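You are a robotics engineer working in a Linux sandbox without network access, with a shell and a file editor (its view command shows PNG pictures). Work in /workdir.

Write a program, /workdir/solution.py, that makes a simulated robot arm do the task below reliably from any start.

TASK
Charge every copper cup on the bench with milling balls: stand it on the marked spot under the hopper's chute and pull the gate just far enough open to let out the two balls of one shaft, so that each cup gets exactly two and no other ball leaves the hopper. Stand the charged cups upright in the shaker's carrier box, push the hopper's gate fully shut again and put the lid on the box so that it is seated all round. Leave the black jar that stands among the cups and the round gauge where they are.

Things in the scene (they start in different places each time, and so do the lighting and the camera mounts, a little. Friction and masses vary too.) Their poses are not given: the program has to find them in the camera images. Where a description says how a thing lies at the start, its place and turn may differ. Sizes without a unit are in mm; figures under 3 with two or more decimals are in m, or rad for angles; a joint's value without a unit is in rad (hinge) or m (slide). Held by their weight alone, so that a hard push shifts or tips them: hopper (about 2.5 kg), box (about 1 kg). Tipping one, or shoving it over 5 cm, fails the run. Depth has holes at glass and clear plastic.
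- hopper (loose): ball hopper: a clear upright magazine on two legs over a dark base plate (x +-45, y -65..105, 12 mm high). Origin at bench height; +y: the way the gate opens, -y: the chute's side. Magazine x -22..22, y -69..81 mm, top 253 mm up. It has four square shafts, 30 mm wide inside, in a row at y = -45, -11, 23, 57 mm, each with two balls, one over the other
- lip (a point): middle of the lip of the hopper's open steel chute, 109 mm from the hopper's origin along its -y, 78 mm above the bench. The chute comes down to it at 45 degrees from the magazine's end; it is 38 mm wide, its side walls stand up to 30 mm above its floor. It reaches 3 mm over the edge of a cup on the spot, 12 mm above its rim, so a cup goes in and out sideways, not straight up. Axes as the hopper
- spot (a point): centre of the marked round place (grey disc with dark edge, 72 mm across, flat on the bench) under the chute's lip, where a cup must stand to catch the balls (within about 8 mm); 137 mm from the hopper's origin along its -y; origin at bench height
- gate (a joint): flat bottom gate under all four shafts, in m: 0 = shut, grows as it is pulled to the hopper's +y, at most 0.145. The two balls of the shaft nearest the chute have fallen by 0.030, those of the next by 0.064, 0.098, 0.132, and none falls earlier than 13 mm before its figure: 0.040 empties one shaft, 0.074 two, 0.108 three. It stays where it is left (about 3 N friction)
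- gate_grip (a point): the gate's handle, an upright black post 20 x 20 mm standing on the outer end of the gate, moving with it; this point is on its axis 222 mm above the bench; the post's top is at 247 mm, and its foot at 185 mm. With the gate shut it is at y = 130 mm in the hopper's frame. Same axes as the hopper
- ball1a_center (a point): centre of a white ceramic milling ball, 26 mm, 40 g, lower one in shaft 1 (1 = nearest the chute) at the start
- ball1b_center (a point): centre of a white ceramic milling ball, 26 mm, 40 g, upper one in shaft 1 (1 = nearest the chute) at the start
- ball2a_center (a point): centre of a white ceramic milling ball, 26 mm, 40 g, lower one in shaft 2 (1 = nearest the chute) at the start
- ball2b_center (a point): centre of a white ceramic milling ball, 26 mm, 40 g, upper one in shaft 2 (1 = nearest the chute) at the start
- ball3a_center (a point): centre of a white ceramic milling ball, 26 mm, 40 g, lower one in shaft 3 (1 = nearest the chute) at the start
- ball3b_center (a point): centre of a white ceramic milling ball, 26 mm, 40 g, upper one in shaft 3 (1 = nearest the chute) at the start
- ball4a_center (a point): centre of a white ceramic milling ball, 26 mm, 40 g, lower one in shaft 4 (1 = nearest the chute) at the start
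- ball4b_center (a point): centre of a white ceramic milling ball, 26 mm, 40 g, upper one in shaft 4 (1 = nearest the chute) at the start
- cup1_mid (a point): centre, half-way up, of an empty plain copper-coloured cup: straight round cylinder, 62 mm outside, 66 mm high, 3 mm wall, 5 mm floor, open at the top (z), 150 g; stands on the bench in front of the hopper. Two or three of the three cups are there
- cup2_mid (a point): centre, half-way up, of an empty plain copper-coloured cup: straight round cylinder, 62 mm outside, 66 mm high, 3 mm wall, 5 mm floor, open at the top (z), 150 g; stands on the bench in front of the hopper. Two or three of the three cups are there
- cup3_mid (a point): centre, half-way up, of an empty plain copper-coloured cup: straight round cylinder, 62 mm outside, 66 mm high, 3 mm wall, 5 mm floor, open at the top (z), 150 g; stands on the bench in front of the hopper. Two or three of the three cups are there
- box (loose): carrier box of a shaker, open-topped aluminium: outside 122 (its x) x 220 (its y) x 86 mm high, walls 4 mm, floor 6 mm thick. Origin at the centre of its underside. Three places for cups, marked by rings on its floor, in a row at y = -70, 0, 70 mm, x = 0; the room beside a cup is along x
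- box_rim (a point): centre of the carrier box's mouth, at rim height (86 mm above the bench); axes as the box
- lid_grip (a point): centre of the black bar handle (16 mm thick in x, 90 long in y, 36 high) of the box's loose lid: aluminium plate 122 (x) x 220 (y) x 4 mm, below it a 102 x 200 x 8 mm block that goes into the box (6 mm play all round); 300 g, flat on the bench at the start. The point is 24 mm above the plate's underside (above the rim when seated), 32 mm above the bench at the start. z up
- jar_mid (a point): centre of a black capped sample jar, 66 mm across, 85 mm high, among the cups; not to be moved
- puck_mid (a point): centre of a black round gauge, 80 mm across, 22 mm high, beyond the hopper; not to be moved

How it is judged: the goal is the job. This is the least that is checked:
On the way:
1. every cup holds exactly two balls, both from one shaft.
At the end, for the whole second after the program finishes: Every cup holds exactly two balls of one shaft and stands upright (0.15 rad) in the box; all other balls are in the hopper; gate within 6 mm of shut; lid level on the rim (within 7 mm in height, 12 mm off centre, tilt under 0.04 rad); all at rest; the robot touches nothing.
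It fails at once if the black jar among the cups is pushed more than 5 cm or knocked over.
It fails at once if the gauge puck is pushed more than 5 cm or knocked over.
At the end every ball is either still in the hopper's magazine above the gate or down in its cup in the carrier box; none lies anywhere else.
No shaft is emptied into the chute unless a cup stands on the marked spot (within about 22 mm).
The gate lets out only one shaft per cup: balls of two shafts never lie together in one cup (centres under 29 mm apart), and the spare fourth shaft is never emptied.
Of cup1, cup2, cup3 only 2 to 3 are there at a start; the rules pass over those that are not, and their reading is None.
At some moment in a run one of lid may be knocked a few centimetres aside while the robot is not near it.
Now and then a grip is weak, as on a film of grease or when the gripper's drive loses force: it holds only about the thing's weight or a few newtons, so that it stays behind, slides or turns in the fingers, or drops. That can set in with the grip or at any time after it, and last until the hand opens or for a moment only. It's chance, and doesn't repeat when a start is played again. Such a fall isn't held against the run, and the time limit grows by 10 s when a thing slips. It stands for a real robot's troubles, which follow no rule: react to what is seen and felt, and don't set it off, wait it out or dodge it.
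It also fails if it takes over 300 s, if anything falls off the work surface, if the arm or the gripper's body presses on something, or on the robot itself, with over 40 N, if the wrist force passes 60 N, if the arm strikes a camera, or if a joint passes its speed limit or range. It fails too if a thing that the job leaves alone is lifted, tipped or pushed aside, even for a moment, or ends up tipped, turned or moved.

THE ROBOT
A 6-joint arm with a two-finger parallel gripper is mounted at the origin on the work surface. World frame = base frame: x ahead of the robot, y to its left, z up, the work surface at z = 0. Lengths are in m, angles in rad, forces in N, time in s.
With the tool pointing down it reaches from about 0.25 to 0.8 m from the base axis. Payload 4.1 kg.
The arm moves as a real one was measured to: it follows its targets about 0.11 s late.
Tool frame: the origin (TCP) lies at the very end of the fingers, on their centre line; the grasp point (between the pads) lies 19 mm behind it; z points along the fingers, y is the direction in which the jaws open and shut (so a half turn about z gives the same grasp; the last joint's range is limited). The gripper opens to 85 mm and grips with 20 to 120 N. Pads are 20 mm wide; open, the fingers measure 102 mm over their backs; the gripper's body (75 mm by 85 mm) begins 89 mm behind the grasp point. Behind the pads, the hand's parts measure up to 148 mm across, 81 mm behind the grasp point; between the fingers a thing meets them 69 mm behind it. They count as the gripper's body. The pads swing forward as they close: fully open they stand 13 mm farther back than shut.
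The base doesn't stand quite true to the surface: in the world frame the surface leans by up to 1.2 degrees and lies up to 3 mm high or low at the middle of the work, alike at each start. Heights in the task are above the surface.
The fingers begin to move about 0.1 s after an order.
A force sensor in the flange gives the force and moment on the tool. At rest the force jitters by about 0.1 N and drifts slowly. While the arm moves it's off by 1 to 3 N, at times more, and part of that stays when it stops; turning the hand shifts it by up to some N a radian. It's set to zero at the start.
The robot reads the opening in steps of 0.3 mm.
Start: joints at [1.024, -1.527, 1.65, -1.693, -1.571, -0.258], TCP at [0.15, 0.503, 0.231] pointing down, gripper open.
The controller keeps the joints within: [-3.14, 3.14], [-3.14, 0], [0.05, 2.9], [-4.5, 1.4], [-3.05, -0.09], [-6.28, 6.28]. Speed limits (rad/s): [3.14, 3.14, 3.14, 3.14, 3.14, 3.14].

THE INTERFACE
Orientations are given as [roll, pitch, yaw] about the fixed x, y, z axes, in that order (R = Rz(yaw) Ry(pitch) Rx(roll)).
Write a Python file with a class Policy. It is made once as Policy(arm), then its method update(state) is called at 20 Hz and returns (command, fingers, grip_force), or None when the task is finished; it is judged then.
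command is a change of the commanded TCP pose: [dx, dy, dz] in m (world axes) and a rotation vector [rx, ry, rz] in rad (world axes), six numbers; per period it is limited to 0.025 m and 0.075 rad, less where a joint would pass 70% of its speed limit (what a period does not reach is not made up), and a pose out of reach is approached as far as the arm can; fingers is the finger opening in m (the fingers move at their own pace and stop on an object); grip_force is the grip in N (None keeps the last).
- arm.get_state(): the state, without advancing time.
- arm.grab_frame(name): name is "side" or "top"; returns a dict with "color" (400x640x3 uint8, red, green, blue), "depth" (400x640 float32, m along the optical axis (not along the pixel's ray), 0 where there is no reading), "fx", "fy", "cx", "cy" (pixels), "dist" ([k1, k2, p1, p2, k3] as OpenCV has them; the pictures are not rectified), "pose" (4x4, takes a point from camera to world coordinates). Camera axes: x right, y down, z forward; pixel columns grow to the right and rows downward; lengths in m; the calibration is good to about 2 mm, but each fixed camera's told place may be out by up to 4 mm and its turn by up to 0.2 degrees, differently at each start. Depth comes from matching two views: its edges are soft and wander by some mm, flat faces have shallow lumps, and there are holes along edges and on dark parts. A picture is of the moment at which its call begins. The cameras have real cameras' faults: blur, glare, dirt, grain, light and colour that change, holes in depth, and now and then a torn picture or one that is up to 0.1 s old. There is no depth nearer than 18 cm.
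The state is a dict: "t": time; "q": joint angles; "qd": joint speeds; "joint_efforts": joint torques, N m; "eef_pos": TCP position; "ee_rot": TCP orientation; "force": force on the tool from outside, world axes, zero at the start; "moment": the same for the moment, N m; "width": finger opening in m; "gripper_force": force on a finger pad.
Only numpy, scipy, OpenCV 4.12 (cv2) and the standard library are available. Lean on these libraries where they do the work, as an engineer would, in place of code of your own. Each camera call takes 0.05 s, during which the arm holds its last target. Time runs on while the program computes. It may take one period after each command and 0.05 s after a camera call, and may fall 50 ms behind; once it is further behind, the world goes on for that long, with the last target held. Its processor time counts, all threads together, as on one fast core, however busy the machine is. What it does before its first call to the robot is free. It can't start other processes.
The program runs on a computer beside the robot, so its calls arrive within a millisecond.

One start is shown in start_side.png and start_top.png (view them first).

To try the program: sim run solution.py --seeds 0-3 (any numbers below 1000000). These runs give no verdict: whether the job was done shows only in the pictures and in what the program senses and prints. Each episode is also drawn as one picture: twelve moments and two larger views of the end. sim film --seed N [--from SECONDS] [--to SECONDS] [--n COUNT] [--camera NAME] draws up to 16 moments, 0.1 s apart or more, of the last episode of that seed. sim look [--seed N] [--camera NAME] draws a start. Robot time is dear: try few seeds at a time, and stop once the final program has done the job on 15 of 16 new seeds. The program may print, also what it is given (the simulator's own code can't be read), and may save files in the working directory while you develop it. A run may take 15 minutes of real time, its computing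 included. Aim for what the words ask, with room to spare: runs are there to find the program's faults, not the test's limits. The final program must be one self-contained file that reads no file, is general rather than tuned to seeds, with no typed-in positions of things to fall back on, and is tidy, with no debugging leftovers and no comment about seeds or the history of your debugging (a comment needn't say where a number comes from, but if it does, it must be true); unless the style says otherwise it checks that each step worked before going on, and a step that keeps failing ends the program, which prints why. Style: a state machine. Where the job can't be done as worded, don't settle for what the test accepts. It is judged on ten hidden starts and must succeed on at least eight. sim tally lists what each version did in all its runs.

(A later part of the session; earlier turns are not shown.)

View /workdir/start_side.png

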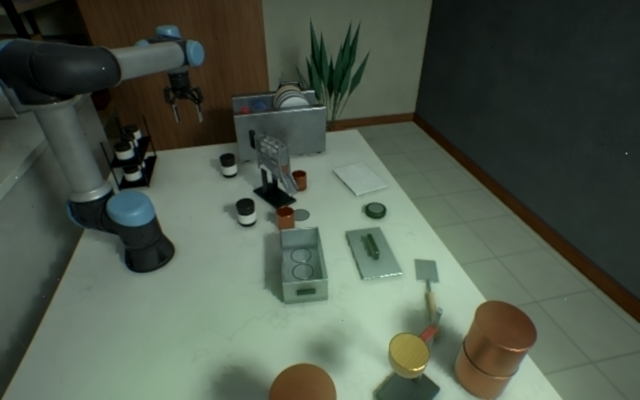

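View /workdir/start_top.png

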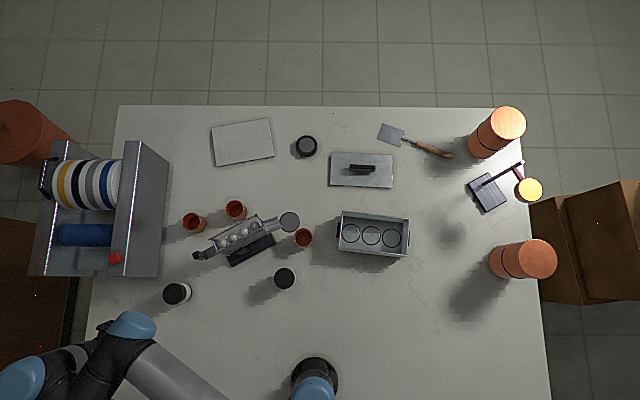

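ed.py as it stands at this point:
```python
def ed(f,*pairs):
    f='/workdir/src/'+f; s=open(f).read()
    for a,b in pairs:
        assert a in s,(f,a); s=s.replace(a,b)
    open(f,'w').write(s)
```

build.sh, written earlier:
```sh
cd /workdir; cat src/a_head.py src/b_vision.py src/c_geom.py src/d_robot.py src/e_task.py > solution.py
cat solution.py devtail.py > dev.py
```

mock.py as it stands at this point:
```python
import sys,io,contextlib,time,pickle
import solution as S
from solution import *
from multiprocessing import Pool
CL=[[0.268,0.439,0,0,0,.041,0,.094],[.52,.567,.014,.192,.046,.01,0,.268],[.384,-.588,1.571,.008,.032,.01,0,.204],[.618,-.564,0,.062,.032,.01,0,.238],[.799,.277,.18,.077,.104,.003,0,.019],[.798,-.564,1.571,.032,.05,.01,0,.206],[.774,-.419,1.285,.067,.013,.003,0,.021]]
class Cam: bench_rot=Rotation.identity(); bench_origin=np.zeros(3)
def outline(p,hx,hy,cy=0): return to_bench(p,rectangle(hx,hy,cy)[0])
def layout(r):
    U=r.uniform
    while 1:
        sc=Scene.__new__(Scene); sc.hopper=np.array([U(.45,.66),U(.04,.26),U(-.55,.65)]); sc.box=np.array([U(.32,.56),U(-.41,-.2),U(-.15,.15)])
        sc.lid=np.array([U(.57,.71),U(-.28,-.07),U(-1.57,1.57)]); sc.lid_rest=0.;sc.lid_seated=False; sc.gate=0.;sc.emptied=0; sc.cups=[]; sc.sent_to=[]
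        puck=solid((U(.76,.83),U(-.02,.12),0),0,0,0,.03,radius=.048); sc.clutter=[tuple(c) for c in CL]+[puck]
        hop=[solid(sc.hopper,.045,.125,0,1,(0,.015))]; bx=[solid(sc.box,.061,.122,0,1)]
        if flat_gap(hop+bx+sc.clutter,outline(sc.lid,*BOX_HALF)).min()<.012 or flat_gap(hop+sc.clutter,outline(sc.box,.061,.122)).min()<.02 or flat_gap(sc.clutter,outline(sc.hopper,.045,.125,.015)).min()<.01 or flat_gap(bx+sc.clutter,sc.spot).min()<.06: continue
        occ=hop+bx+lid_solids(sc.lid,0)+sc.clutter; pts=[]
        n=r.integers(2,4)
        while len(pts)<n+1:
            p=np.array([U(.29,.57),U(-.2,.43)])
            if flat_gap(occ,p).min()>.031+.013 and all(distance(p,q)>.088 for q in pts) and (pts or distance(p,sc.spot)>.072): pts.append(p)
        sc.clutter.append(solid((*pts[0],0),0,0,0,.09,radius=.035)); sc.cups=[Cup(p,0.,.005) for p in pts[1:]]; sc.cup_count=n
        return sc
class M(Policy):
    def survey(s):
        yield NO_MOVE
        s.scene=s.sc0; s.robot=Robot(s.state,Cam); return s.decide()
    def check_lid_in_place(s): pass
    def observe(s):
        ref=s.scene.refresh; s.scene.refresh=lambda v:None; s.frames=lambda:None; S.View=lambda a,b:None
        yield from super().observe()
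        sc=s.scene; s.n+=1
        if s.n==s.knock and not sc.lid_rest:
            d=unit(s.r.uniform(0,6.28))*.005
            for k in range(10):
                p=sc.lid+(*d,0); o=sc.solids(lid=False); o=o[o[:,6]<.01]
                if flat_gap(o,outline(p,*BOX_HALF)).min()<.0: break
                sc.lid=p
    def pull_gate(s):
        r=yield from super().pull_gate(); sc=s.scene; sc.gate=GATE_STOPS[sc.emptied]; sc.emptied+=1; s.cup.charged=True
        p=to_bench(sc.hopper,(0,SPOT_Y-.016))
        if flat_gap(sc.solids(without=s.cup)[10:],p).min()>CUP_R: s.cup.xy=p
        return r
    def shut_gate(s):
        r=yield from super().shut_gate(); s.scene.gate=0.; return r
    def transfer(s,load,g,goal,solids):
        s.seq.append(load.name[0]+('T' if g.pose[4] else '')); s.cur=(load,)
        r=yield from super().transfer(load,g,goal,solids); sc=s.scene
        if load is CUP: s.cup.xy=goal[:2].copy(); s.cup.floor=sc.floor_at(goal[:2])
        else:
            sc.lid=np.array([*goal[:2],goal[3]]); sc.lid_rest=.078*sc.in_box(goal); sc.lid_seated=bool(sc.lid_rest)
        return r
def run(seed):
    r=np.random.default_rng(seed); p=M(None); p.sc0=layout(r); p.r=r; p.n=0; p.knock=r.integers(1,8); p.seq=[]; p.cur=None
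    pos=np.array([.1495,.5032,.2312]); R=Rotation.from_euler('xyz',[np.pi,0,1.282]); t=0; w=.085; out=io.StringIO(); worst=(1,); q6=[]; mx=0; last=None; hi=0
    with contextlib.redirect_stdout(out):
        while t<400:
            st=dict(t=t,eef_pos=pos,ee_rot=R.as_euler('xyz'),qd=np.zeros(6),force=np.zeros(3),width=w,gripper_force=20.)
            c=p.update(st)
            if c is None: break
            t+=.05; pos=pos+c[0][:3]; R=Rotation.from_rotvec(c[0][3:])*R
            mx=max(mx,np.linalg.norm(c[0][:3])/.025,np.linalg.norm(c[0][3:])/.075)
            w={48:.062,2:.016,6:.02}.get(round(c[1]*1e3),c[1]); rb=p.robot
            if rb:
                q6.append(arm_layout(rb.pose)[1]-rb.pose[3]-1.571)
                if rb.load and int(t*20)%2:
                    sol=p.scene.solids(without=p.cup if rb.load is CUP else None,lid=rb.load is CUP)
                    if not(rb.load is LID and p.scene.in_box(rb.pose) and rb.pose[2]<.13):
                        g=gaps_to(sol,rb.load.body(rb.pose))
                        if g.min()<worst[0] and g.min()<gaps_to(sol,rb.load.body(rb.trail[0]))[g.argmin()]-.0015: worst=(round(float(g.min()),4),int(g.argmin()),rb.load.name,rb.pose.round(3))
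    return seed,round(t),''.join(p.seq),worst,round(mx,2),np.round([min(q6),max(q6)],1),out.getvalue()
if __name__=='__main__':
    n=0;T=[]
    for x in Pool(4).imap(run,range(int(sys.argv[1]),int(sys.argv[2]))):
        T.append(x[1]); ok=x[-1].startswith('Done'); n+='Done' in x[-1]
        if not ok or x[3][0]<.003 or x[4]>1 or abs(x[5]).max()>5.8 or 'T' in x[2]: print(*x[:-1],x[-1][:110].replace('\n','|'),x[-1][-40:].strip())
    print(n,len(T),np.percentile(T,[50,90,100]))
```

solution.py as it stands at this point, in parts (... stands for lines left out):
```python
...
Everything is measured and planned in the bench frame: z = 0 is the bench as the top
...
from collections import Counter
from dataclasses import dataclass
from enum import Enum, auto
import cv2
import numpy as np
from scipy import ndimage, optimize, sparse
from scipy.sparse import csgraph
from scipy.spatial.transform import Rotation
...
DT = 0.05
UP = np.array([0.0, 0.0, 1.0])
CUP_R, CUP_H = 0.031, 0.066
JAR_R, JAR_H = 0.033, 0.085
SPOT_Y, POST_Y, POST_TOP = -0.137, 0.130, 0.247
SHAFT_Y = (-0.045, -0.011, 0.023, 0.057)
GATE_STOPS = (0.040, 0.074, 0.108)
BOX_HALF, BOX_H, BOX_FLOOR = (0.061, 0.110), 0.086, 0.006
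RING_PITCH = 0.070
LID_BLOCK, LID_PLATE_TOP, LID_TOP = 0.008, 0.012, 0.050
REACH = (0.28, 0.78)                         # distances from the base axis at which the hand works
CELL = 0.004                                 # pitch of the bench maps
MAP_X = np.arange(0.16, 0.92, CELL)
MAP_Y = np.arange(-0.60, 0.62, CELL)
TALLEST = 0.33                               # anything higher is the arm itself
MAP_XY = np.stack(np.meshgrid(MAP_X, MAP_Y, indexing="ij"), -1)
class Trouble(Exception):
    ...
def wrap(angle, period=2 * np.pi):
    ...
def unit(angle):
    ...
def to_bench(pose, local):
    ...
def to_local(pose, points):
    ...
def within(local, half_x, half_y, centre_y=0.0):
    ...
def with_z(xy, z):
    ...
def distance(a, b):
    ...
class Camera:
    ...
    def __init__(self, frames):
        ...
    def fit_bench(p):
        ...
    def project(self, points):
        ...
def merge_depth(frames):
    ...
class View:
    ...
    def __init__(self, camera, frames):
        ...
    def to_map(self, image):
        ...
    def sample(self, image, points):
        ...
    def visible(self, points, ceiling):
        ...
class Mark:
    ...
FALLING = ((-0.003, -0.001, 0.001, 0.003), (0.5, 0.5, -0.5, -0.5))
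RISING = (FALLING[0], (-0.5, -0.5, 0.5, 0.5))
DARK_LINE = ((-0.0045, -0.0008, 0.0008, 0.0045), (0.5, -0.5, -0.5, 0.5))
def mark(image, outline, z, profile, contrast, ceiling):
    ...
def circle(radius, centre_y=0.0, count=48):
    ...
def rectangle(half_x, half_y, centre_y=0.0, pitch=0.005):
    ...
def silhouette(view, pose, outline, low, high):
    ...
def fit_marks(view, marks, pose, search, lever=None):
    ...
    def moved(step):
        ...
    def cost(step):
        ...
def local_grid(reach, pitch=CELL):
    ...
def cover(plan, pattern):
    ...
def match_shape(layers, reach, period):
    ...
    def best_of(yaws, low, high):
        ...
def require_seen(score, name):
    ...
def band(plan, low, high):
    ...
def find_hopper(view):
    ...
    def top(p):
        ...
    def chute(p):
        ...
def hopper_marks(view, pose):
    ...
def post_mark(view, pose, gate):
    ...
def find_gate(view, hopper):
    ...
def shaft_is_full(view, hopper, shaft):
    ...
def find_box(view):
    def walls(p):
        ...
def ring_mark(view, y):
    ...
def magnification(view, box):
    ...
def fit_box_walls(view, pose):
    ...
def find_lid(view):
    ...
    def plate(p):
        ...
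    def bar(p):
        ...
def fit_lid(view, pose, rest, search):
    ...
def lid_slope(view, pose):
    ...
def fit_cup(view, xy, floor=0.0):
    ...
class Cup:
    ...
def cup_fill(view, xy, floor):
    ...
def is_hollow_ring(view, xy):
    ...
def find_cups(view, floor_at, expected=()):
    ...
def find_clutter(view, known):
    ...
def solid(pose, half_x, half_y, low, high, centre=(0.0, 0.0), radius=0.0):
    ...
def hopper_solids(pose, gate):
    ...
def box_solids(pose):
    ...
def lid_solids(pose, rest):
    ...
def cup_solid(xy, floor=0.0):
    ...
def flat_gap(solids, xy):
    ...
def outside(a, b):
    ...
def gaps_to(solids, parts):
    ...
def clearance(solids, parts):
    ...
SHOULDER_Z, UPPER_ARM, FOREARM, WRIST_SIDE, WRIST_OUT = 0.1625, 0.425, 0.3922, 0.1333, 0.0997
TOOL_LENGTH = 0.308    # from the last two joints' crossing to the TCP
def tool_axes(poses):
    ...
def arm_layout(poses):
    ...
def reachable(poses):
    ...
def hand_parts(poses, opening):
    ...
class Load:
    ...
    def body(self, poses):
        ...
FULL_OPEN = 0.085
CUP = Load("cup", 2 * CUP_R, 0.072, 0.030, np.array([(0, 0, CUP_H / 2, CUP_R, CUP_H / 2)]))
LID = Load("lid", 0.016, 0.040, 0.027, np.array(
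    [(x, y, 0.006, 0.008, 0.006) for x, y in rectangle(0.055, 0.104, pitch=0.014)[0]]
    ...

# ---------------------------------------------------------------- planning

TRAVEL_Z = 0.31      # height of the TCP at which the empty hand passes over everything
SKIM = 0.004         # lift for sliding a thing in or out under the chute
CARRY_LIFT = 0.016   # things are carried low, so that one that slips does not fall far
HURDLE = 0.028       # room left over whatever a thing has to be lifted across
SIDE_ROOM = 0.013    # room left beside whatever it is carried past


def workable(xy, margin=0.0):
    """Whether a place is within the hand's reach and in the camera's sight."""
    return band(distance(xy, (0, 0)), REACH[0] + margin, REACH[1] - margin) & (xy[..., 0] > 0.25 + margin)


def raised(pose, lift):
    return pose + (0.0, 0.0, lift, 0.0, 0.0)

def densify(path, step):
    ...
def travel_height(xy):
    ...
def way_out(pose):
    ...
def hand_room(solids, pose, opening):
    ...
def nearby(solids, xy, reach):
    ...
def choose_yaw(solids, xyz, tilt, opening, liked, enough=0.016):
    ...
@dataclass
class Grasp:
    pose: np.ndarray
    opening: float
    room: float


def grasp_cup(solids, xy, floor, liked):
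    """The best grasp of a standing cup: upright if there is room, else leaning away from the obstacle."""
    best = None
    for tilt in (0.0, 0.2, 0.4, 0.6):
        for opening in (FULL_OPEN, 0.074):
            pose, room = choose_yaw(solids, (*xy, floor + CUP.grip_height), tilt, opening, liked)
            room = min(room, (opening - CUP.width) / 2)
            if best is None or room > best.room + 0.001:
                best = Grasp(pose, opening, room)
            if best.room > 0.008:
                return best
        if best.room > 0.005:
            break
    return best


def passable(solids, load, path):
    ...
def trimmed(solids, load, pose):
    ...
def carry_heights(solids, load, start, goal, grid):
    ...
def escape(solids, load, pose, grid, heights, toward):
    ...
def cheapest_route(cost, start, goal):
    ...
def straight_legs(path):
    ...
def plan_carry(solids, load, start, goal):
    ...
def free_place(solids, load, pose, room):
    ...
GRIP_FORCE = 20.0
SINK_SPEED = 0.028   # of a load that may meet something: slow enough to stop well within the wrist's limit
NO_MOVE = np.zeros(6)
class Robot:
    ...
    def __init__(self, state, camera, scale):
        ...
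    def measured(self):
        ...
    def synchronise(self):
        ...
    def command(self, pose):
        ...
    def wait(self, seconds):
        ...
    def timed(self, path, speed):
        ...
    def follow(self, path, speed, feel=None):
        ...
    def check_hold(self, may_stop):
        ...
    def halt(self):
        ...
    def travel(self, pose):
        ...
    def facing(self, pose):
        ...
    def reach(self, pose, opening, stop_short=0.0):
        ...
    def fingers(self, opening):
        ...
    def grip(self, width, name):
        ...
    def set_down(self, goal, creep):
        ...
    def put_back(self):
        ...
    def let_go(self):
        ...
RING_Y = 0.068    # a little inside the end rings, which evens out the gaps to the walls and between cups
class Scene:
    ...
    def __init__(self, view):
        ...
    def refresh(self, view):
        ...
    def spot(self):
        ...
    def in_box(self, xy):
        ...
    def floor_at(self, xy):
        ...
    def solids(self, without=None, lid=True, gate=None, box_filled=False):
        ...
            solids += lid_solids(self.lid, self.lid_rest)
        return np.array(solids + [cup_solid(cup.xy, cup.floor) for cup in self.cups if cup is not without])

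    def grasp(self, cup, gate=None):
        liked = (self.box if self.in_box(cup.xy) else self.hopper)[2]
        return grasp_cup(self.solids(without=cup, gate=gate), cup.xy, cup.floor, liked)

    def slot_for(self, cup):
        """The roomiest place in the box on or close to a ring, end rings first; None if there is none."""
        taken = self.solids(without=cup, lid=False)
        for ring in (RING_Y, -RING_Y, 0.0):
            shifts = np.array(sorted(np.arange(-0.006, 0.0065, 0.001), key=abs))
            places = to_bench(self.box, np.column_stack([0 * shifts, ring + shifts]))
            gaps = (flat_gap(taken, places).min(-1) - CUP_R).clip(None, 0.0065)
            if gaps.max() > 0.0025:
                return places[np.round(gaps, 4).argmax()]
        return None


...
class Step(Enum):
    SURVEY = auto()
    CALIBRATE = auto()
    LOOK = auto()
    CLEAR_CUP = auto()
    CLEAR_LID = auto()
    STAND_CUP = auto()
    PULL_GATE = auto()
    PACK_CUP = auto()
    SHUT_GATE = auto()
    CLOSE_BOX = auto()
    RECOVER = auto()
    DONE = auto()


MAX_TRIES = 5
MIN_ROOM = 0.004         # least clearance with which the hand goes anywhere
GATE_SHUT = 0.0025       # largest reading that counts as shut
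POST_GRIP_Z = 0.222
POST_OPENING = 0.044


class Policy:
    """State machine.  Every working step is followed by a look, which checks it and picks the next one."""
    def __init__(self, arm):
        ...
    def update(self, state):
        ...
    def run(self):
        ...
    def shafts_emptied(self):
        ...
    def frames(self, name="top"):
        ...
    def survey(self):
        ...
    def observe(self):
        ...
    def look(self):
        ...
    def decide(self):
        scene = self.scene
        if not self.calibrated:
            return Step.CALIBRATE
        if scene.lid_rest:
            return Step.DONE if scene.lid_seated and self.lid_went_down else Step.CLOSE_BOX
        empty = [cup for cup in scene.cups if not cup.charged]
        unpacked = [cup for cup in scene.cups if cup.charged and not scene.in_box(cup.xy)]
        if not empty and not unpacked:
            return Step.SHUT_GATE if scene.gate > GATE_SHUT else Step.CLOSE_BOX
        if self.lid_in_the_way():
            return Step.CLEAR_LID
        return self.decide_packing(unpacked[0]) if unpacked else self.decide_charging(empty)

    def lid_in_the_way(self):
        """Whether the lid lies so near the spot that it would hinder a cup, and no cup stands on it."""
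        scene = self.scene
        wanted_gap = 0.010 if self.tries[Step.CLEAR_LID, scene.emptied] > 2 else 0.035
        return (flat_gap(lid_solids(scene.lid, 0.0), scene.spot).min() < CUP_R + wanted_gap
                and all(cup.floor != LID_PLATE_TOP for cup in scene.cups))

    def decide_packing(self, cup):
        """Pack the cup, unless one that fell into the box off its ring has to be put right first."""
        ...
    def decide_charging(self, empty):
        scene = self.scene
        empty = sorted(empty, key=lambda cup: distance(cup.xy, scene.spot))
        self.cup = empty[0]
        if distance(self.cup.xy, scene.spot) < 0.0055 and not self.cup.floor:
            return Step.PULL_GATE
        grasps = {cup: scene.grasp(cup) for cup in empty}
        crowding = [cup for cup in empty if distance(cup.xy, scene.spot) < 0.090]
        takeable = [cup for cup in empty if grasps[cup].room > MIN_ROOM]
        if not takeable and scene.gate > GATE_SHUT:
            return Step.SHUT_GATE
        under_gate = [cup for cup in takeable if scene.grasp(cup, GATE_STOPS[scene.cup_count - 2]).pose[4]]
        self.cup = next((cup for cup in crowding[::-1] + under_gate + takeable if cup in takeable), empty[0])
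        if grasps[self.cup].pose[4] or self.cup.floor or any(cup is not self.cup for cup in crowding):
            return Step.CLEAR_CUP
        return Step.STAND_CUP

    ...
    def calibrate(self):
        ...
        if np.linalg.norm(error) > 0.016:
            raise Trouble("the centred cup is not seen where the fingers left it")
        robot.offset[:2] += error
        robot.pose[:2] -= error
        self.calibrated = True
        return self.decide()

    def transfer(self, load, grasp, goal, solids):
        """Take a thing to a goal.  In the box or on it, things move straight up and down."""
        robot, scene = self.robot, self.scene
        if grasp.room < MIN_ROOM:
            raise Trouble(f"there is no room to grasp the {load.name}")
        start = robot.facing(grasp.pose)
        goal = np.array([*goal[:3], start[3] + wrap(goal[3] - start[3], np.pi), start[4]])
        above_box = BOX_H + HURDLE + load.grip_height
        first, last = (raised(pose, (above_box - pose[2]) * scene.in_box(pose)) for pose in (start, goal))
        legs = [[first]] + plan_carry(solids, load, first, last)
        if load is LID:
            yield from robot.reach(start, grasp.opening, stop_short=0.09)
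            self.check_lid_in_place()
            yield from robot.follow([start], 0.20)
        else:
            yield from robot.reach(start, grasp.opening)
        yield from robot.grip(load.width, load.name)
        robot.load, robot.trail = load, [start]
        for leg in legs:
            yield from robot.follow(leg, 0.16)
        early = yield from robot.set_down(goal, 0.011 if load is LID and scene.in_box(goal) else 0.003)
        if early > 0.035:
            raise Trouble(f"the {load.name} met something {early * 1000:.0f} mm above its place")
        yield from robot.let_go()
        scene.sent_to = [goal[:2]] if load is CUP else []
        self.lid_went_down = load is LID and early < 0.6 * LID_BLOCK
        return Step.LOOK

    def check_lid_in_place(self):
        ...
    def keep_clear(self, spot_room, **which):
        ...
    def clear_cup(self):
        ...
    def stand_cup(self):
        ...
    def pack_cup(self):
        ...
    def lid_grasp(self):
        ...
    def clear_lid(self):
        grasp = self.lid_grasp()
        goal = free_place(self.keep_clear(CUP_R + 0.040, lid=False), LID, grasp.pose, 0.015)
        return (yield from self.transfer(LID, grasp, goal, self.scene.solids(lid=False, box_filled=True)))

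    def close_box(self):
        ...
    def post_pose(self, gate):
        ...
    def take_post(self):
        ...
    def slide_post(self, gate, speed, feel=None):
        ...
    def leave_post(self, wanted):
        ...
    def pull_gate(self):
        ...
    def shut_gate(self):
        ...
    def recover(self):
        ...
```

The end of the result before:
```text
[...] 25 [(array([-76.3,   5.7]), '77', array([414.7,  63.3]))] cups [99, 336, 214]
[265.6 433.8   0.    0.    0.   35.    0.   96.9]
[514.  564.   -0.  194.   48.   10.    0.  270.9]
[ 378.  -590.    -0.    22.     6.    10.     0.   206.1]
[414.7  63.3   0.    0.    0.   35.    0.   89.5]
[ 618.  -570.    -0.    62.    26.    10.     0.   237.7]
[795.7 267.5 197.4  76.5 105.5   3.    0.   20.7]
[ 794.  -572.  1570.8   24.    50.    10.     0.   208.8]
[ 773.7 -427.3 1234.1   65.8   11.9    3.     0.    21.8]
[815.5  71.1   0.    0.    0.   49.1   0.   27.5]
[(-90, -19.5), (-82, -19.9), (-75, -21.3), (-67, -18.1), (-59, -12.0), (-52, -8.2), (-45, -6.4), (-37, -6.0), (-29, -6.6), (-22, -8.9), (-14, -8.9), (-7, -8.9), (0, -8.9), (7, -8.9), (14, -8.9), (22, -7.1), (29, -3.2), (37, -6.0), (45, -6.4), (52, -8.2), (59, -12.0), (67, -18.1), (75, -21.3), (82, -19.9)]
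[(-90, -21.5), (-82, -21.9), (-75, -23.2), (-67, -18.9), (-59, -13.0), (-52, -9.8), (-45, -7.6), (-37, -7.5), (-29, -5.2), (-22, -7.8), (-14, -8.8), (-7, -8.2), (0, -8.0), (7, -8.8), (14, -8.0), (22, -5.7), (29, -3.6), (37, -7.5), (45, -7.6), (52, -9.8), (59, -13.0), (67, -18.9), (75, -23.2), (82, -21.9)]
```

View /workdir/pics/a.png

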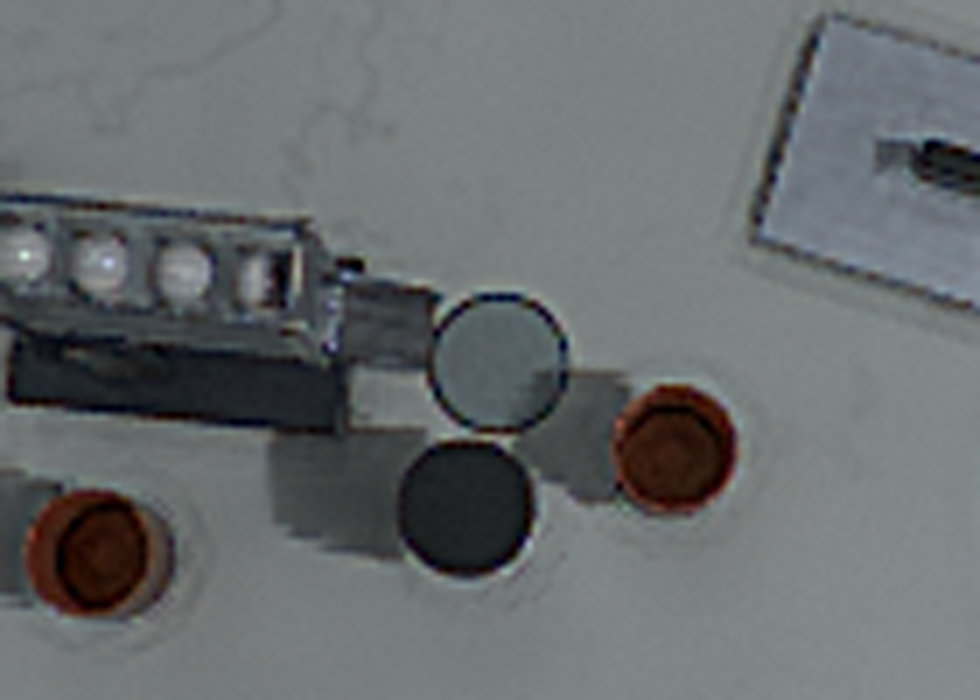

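```bash
cd /workdir && md5sum solution.py && cp solution.py v11.py && python - <<'E'
from ed import ed
ed('c_geom.py',("""def grasp_cup(solids, xy, floor, liked):""","""def grasp_cup(solids, xy, floor, liked, tilts=TILTS):"""),
("""    for tilt in (0.0, 0.2, 0.4, 0.6):
""","""    for tilt in tilts:
"""),
("""        if best.room > 0.005:
            break
    return best
""","""        if best.room > SNUG:
            break
    return best
"""),
("""SIDE_ROOM = 0.013    # room left beside whatever it is carried past
""","""SIDE_ROOM = 0.013    # room left beside whatever it is carried past
SNUG = 0.005         # room that is enough for the open fingers in a tight place
MIN_ROOM = 0.004     # least room with which the hand goes anywhere
TILTS = (0.0, 0.2, 0.4, 0.6)
"""))
ed('e_task.py',("""MIN_ROOM = 0.004         # least clearance with which the hand goes anywhere
""",""),
("""    def slot_for(self, cup):
""","""    def move_to_spot(self, cup):
        \"\"\"The grasp of a cup and the hand's pose at the spot.  Beside the jar, the hand has to lean in both.\"\"\"
        solids = self.solids(without=cup)
        aim = to_bench(self.hopper, (0.0, SPOT_Y + 0.0015))    # the balls push the cup outwards
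        nearest = nearby(self.clutter or [solids[0]], aim, 0.0)
        squeeze = np.clip(CUP_R + 0.010 - flat_gap(nearest, aim)[0], 0, 0.003)
        aim += squeeze * (aim - nearest[0, :2]) / distance(aim, nearest[0])
        options = []
        for tilt in TILTS:
            options.append(choose_yaw(solids, (*aim, CUP.grip_height), tilt, CUP.release, self.hopper[2]))
            if options[-1][1] > (0.008 if tilt else MIN_ROOM):
                break
        goal, room = max(options, key=lambda option: option[1])
        if room < MIN_ROOM or flat_gap(nearest, aim)[0] < CUP_R:
            raise Trouble("there is no room for the cup and the hand at the spot")
        return grasp_cup(solids, cup.xy, cup.floor, goal[3], [goal[4]]), goal

    def slot_for(self, cup):
"""),
("""        if grasps[self.cup].pose[4] or self.cup.floor or any(cup is not self.cup for cup in crowding):
            return Step.CLEAR_CUP
        return Step.STAND_CUP
""","""        if self.cup.floor or any(cup is not self.cup for cup in crowding):
            return Step.CLEAR_CUP
        return Step.STAND_CUP if scene.move_to_spot(self.cup)[0].room > SNUG else Step.CLEAR_CUP
"""),
("""        grasps = {cup: scene.grasp(cup) for cup in empty}
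""",""),
("if grasps[cup].room > MIN_ROOM]","if scene.grasp(cup).room > MIN_ROOM]"),
("""        scene = self.scene
        aim = to_bench(scene.hopper, (0.0, SPOT_Y + 0.0015, CUP.grip_height))    # the balls push the cup outwards
        goal, room = choose_yaw(scene.solids(without=self.cup), aim, 0.0, CUP.release, scene.hopper[2])
        if room < MIN_ROOM:
            raise Trouble("there is no room for the hand at the spot")
        solids = scene.solids(without=self.cup, box_filled=True)
        return (yield from self.transfer(CUP, scene.grasp(self.cup), goal, solids))
""","""        grasp, goal = self.scene.move_to_spot(self.cup)
        return (yield from self.transfer(CUP, grasp, goal, self.scene.solids(without=self.cup, box_filled=True)))
"""),
("""        goal = np.array([*goal[:3], start[3] + wrap(goal[3] - start[3], np.pi), start[4]])
""","""        yaw = robot.facing(goal)[3] if start[4] else start[3] + wrap(goal[3] - start[3], np.pi)
        goal = np.array([*goal[:3], yaw, start[4]])
"""),
("self.keep_clear(CUP_R + 0.040, lid=False)","self.keep_clear(CUP_R + 0.070, lid=False)"))
s=open('mock.py').read()
s=s.replace("bench_origin=np.zeros(3)","bench_origin=np.zeros(3); bench_height=0.; eye=np.array([.33,0,1.28])").replace("Robot(s.state,Cam)","Robot(s.state,Cam,1.)")
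a=s.index("    def pull_gate(s):"); b=s.index("    def transfer(")
s=s[:a]+'''    def leave_post(s,wanted):
        sc=s.scene; sc.gate=wanted
        if wanted:
            sc.emptied+=1; s.cup.charged=True
            for d in np.arange(.016,0,-.002):
                p=s.cup.xy-d*unit(sc.hopper[2]+np.pi/2)
                if flat_gap(sc.solids(without=s.cup)[10:],p).min()>CUP_R: s.cup.xy=p; break
        return (yield from super().leave_post(wanted))
'''+s[b:]
s=s.replace("(pts or distance(p,sc.spot)>.072)","(pts or (.066<distance(p,sc.spot)<(.1 if NEAR else 9)))").replace("class Cam:","import os; NEAR=os.environ.get('NEAR')\nclass Cam:")
s=s.replace("        n=r.integers(2,4)\n","        n=r.integers(2,4)\n        if NEAR and sc.spot[0]>.6: continue\n        k=0\n").replace("        while len(pts)<n+1:\n","        while len(pts)<n+1 and k<3000:\n            k+=1\n").replace("        sc.clutter.append(solid((*pts[0]","        if len(pts)<n+1: continue\n        sc.clutter.append(solid((*pts[0]")
s=s.replace("return seed,round(t),","return (seed,np.round(1e3*(to_local(p.sc0.hopper,np.array(p.sc0.clutter[-1][:2]))-(0,SPOT_Y))).tolist()),round(t),")
s=s.replace(" or 'T' in x[2]:"," or x[1]>230:")
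open('mock.py','w').write(s)
E
bash build.sh; export OMP_NUM_THREADS=1 OPENBLAS_NUM_THREADS=1; time NEAR=1 timeout 1500 python mock.py 0 80
```

```text
b7ee0ba34fcec6dc7b1de61832a25a54  solution.py
(0, [12.0, -71.0]) 11 ccccc (1,) 0.9 [-0.6  2.1] 11.1 s, STAND_CUP: there is no way to carry the cup|11.1 s, STAND_CUP: there is no way to carry the cup|11.1 s imes: there is no way to carry the cup.
(5, [-44.0, -55.0]) 11 ccccc (1,) 0.9 [-0.8  2.1] 11.4 s, STAND_CUP: there is no way to carry the cup|11.4 s, STAND_CUP: there is no way to carry the cup|11.4 s imes: there is no way to carry the cup.
(9, [-72.0, -41.0]) 10 ccccc (1,) 0.9 [-0.3  2.1] 10.4 s, STAND_CUP: there is no way to carry the cup|10.4 s, STAND_CUP: there is no way to carry the cup|10.4 s imes: there is no way to carry the cup.
(11, [-85.0, -26.0]) 106 ccccl (-0.0, 4, 'cup', array([ 0.5  ,  0.016,  0.026, -0.09 ,  0.   ])) 0.9 [-3.   2.5] Done: 2 cups charged and packed, gate shut, lid seated.| rged and packed, gate shut, lid seated.
(16, [52.0, -41.0]) 11 cTcTcTcTcT (1,) 0.9 [-0.4  2.1] 10.7 s, STAND_CUP: there is no way to carry the cup|10.7 s, STAND_CUP: there is no way to carry the cup|10.7 s imes: there is no way to carry the cup.
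(20, [16.0, -76.0]) 21 lccccc (1,) 0.9 [-0.4  2.1] 20.5 s, STAND_CUP: there is no way to carry the cup|20.5 s, STAND_CUP: there is no way to carry the cup|20.5 s imes: there is no way to carry the cup.
(28, [-51.0, -52.0]) 11 ccccc (1,) 0.9 [-0.3  2.1] 11.1 s, STAND_CUP: there is no way to carry the cup|11.1 s, STAND_CUP: there is no way to carry the cup|11.1 s imes: there is no way to carry the cup.
(33, [-2.0, -70.0]) 11 ccccc (1,) 0.9 [-1.6 -0. ] 11.2 s, STAND_CUP: there is no way to carry the cup|11.2 s, STAND_CUP: there is no way to carry the cup|11.2 s imes: there is no way to carry the cup.
(34, [68.0, -33.0]) 11  (1,) 0.9 [-0.9  0.7] 11.4 s, CALIBRATE: there is no room for the cup and the hand at the spot|11.4 s, LOOK: there is no room for th m for the cup and the hand at the spot.
(38, [-90.0, 18.0]) 118 lccccl (-0.0, 4, 'cup', array([ 0.594, -0.034,  0.026, -2.565,  0.   ])) 0.9 [-2.8  2.1] Done: 2 cups charged and packed, gate shut, lid seated.| rged and packed, gate shut, lid seated.
(43, [-38.0, -61.0]) 10 ccccc (1,) 0.9 [-0.6  1.3] 10.0 s, STAND_CUP: there is no way to carry the cup|10.0 s, STAND_CUP: there is no way to carry the cup|10.0 s imes: there is no way to carry the cup.
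(44, [79.0, -32.0]) 11 ccccc (1,) 0.9 [-1.5  1.3] 11.4 s, STAND_CUP: there is no way to carry the cup|11.4 s, STAND_CUP: there is no way to carry the cup|11.4 s imes: there is no way to carry the cup.
(49, [17.0, -78.0]) 11 ccccc (1,) 0.9 [-0.3  2.1] 10.6 s, STAND_CUP: there is no way to carry the cup|10.6 s, STAND_CUP: there is no way to carry the cup|10.6 s imes: there is no way to carry the cup.
(57, [-58.0, -49.0]) 11 ccccc (1,) 0.9 [-1.3  0.3] 11.3 s, STAND_CUP: there is no way to carry the cup|11.3 s, STAND_CUP: there is no way to carry the cup|11.3 s imes: there is no way to carry the cup.
(62, [-1.0, -68.0]) 10 ccccc (1,) 0.89 [-0.3  2.1] 10.4 s, STAND_CUP: there is no way to carry the cup|10.4 s, STAND_CUP: there is no way to carry the cup|10.4 s imes: there is no way to carry the cup.
(75, [58.0, -37.0]) 10 cTcTcTcTcT (1,) 0.9 [-0.3  2.1] 10.4 s, STAND_CUP: there is no way to carry the cup|10.4 s, STAND_CUP: there is no way to carry the cup|10.4 s imes: there is no way to carry the cup.
66 80 [129.5 164.5 202. ]

real	0m30.777s
user	1m57.883s
sys	0m1.349s
```

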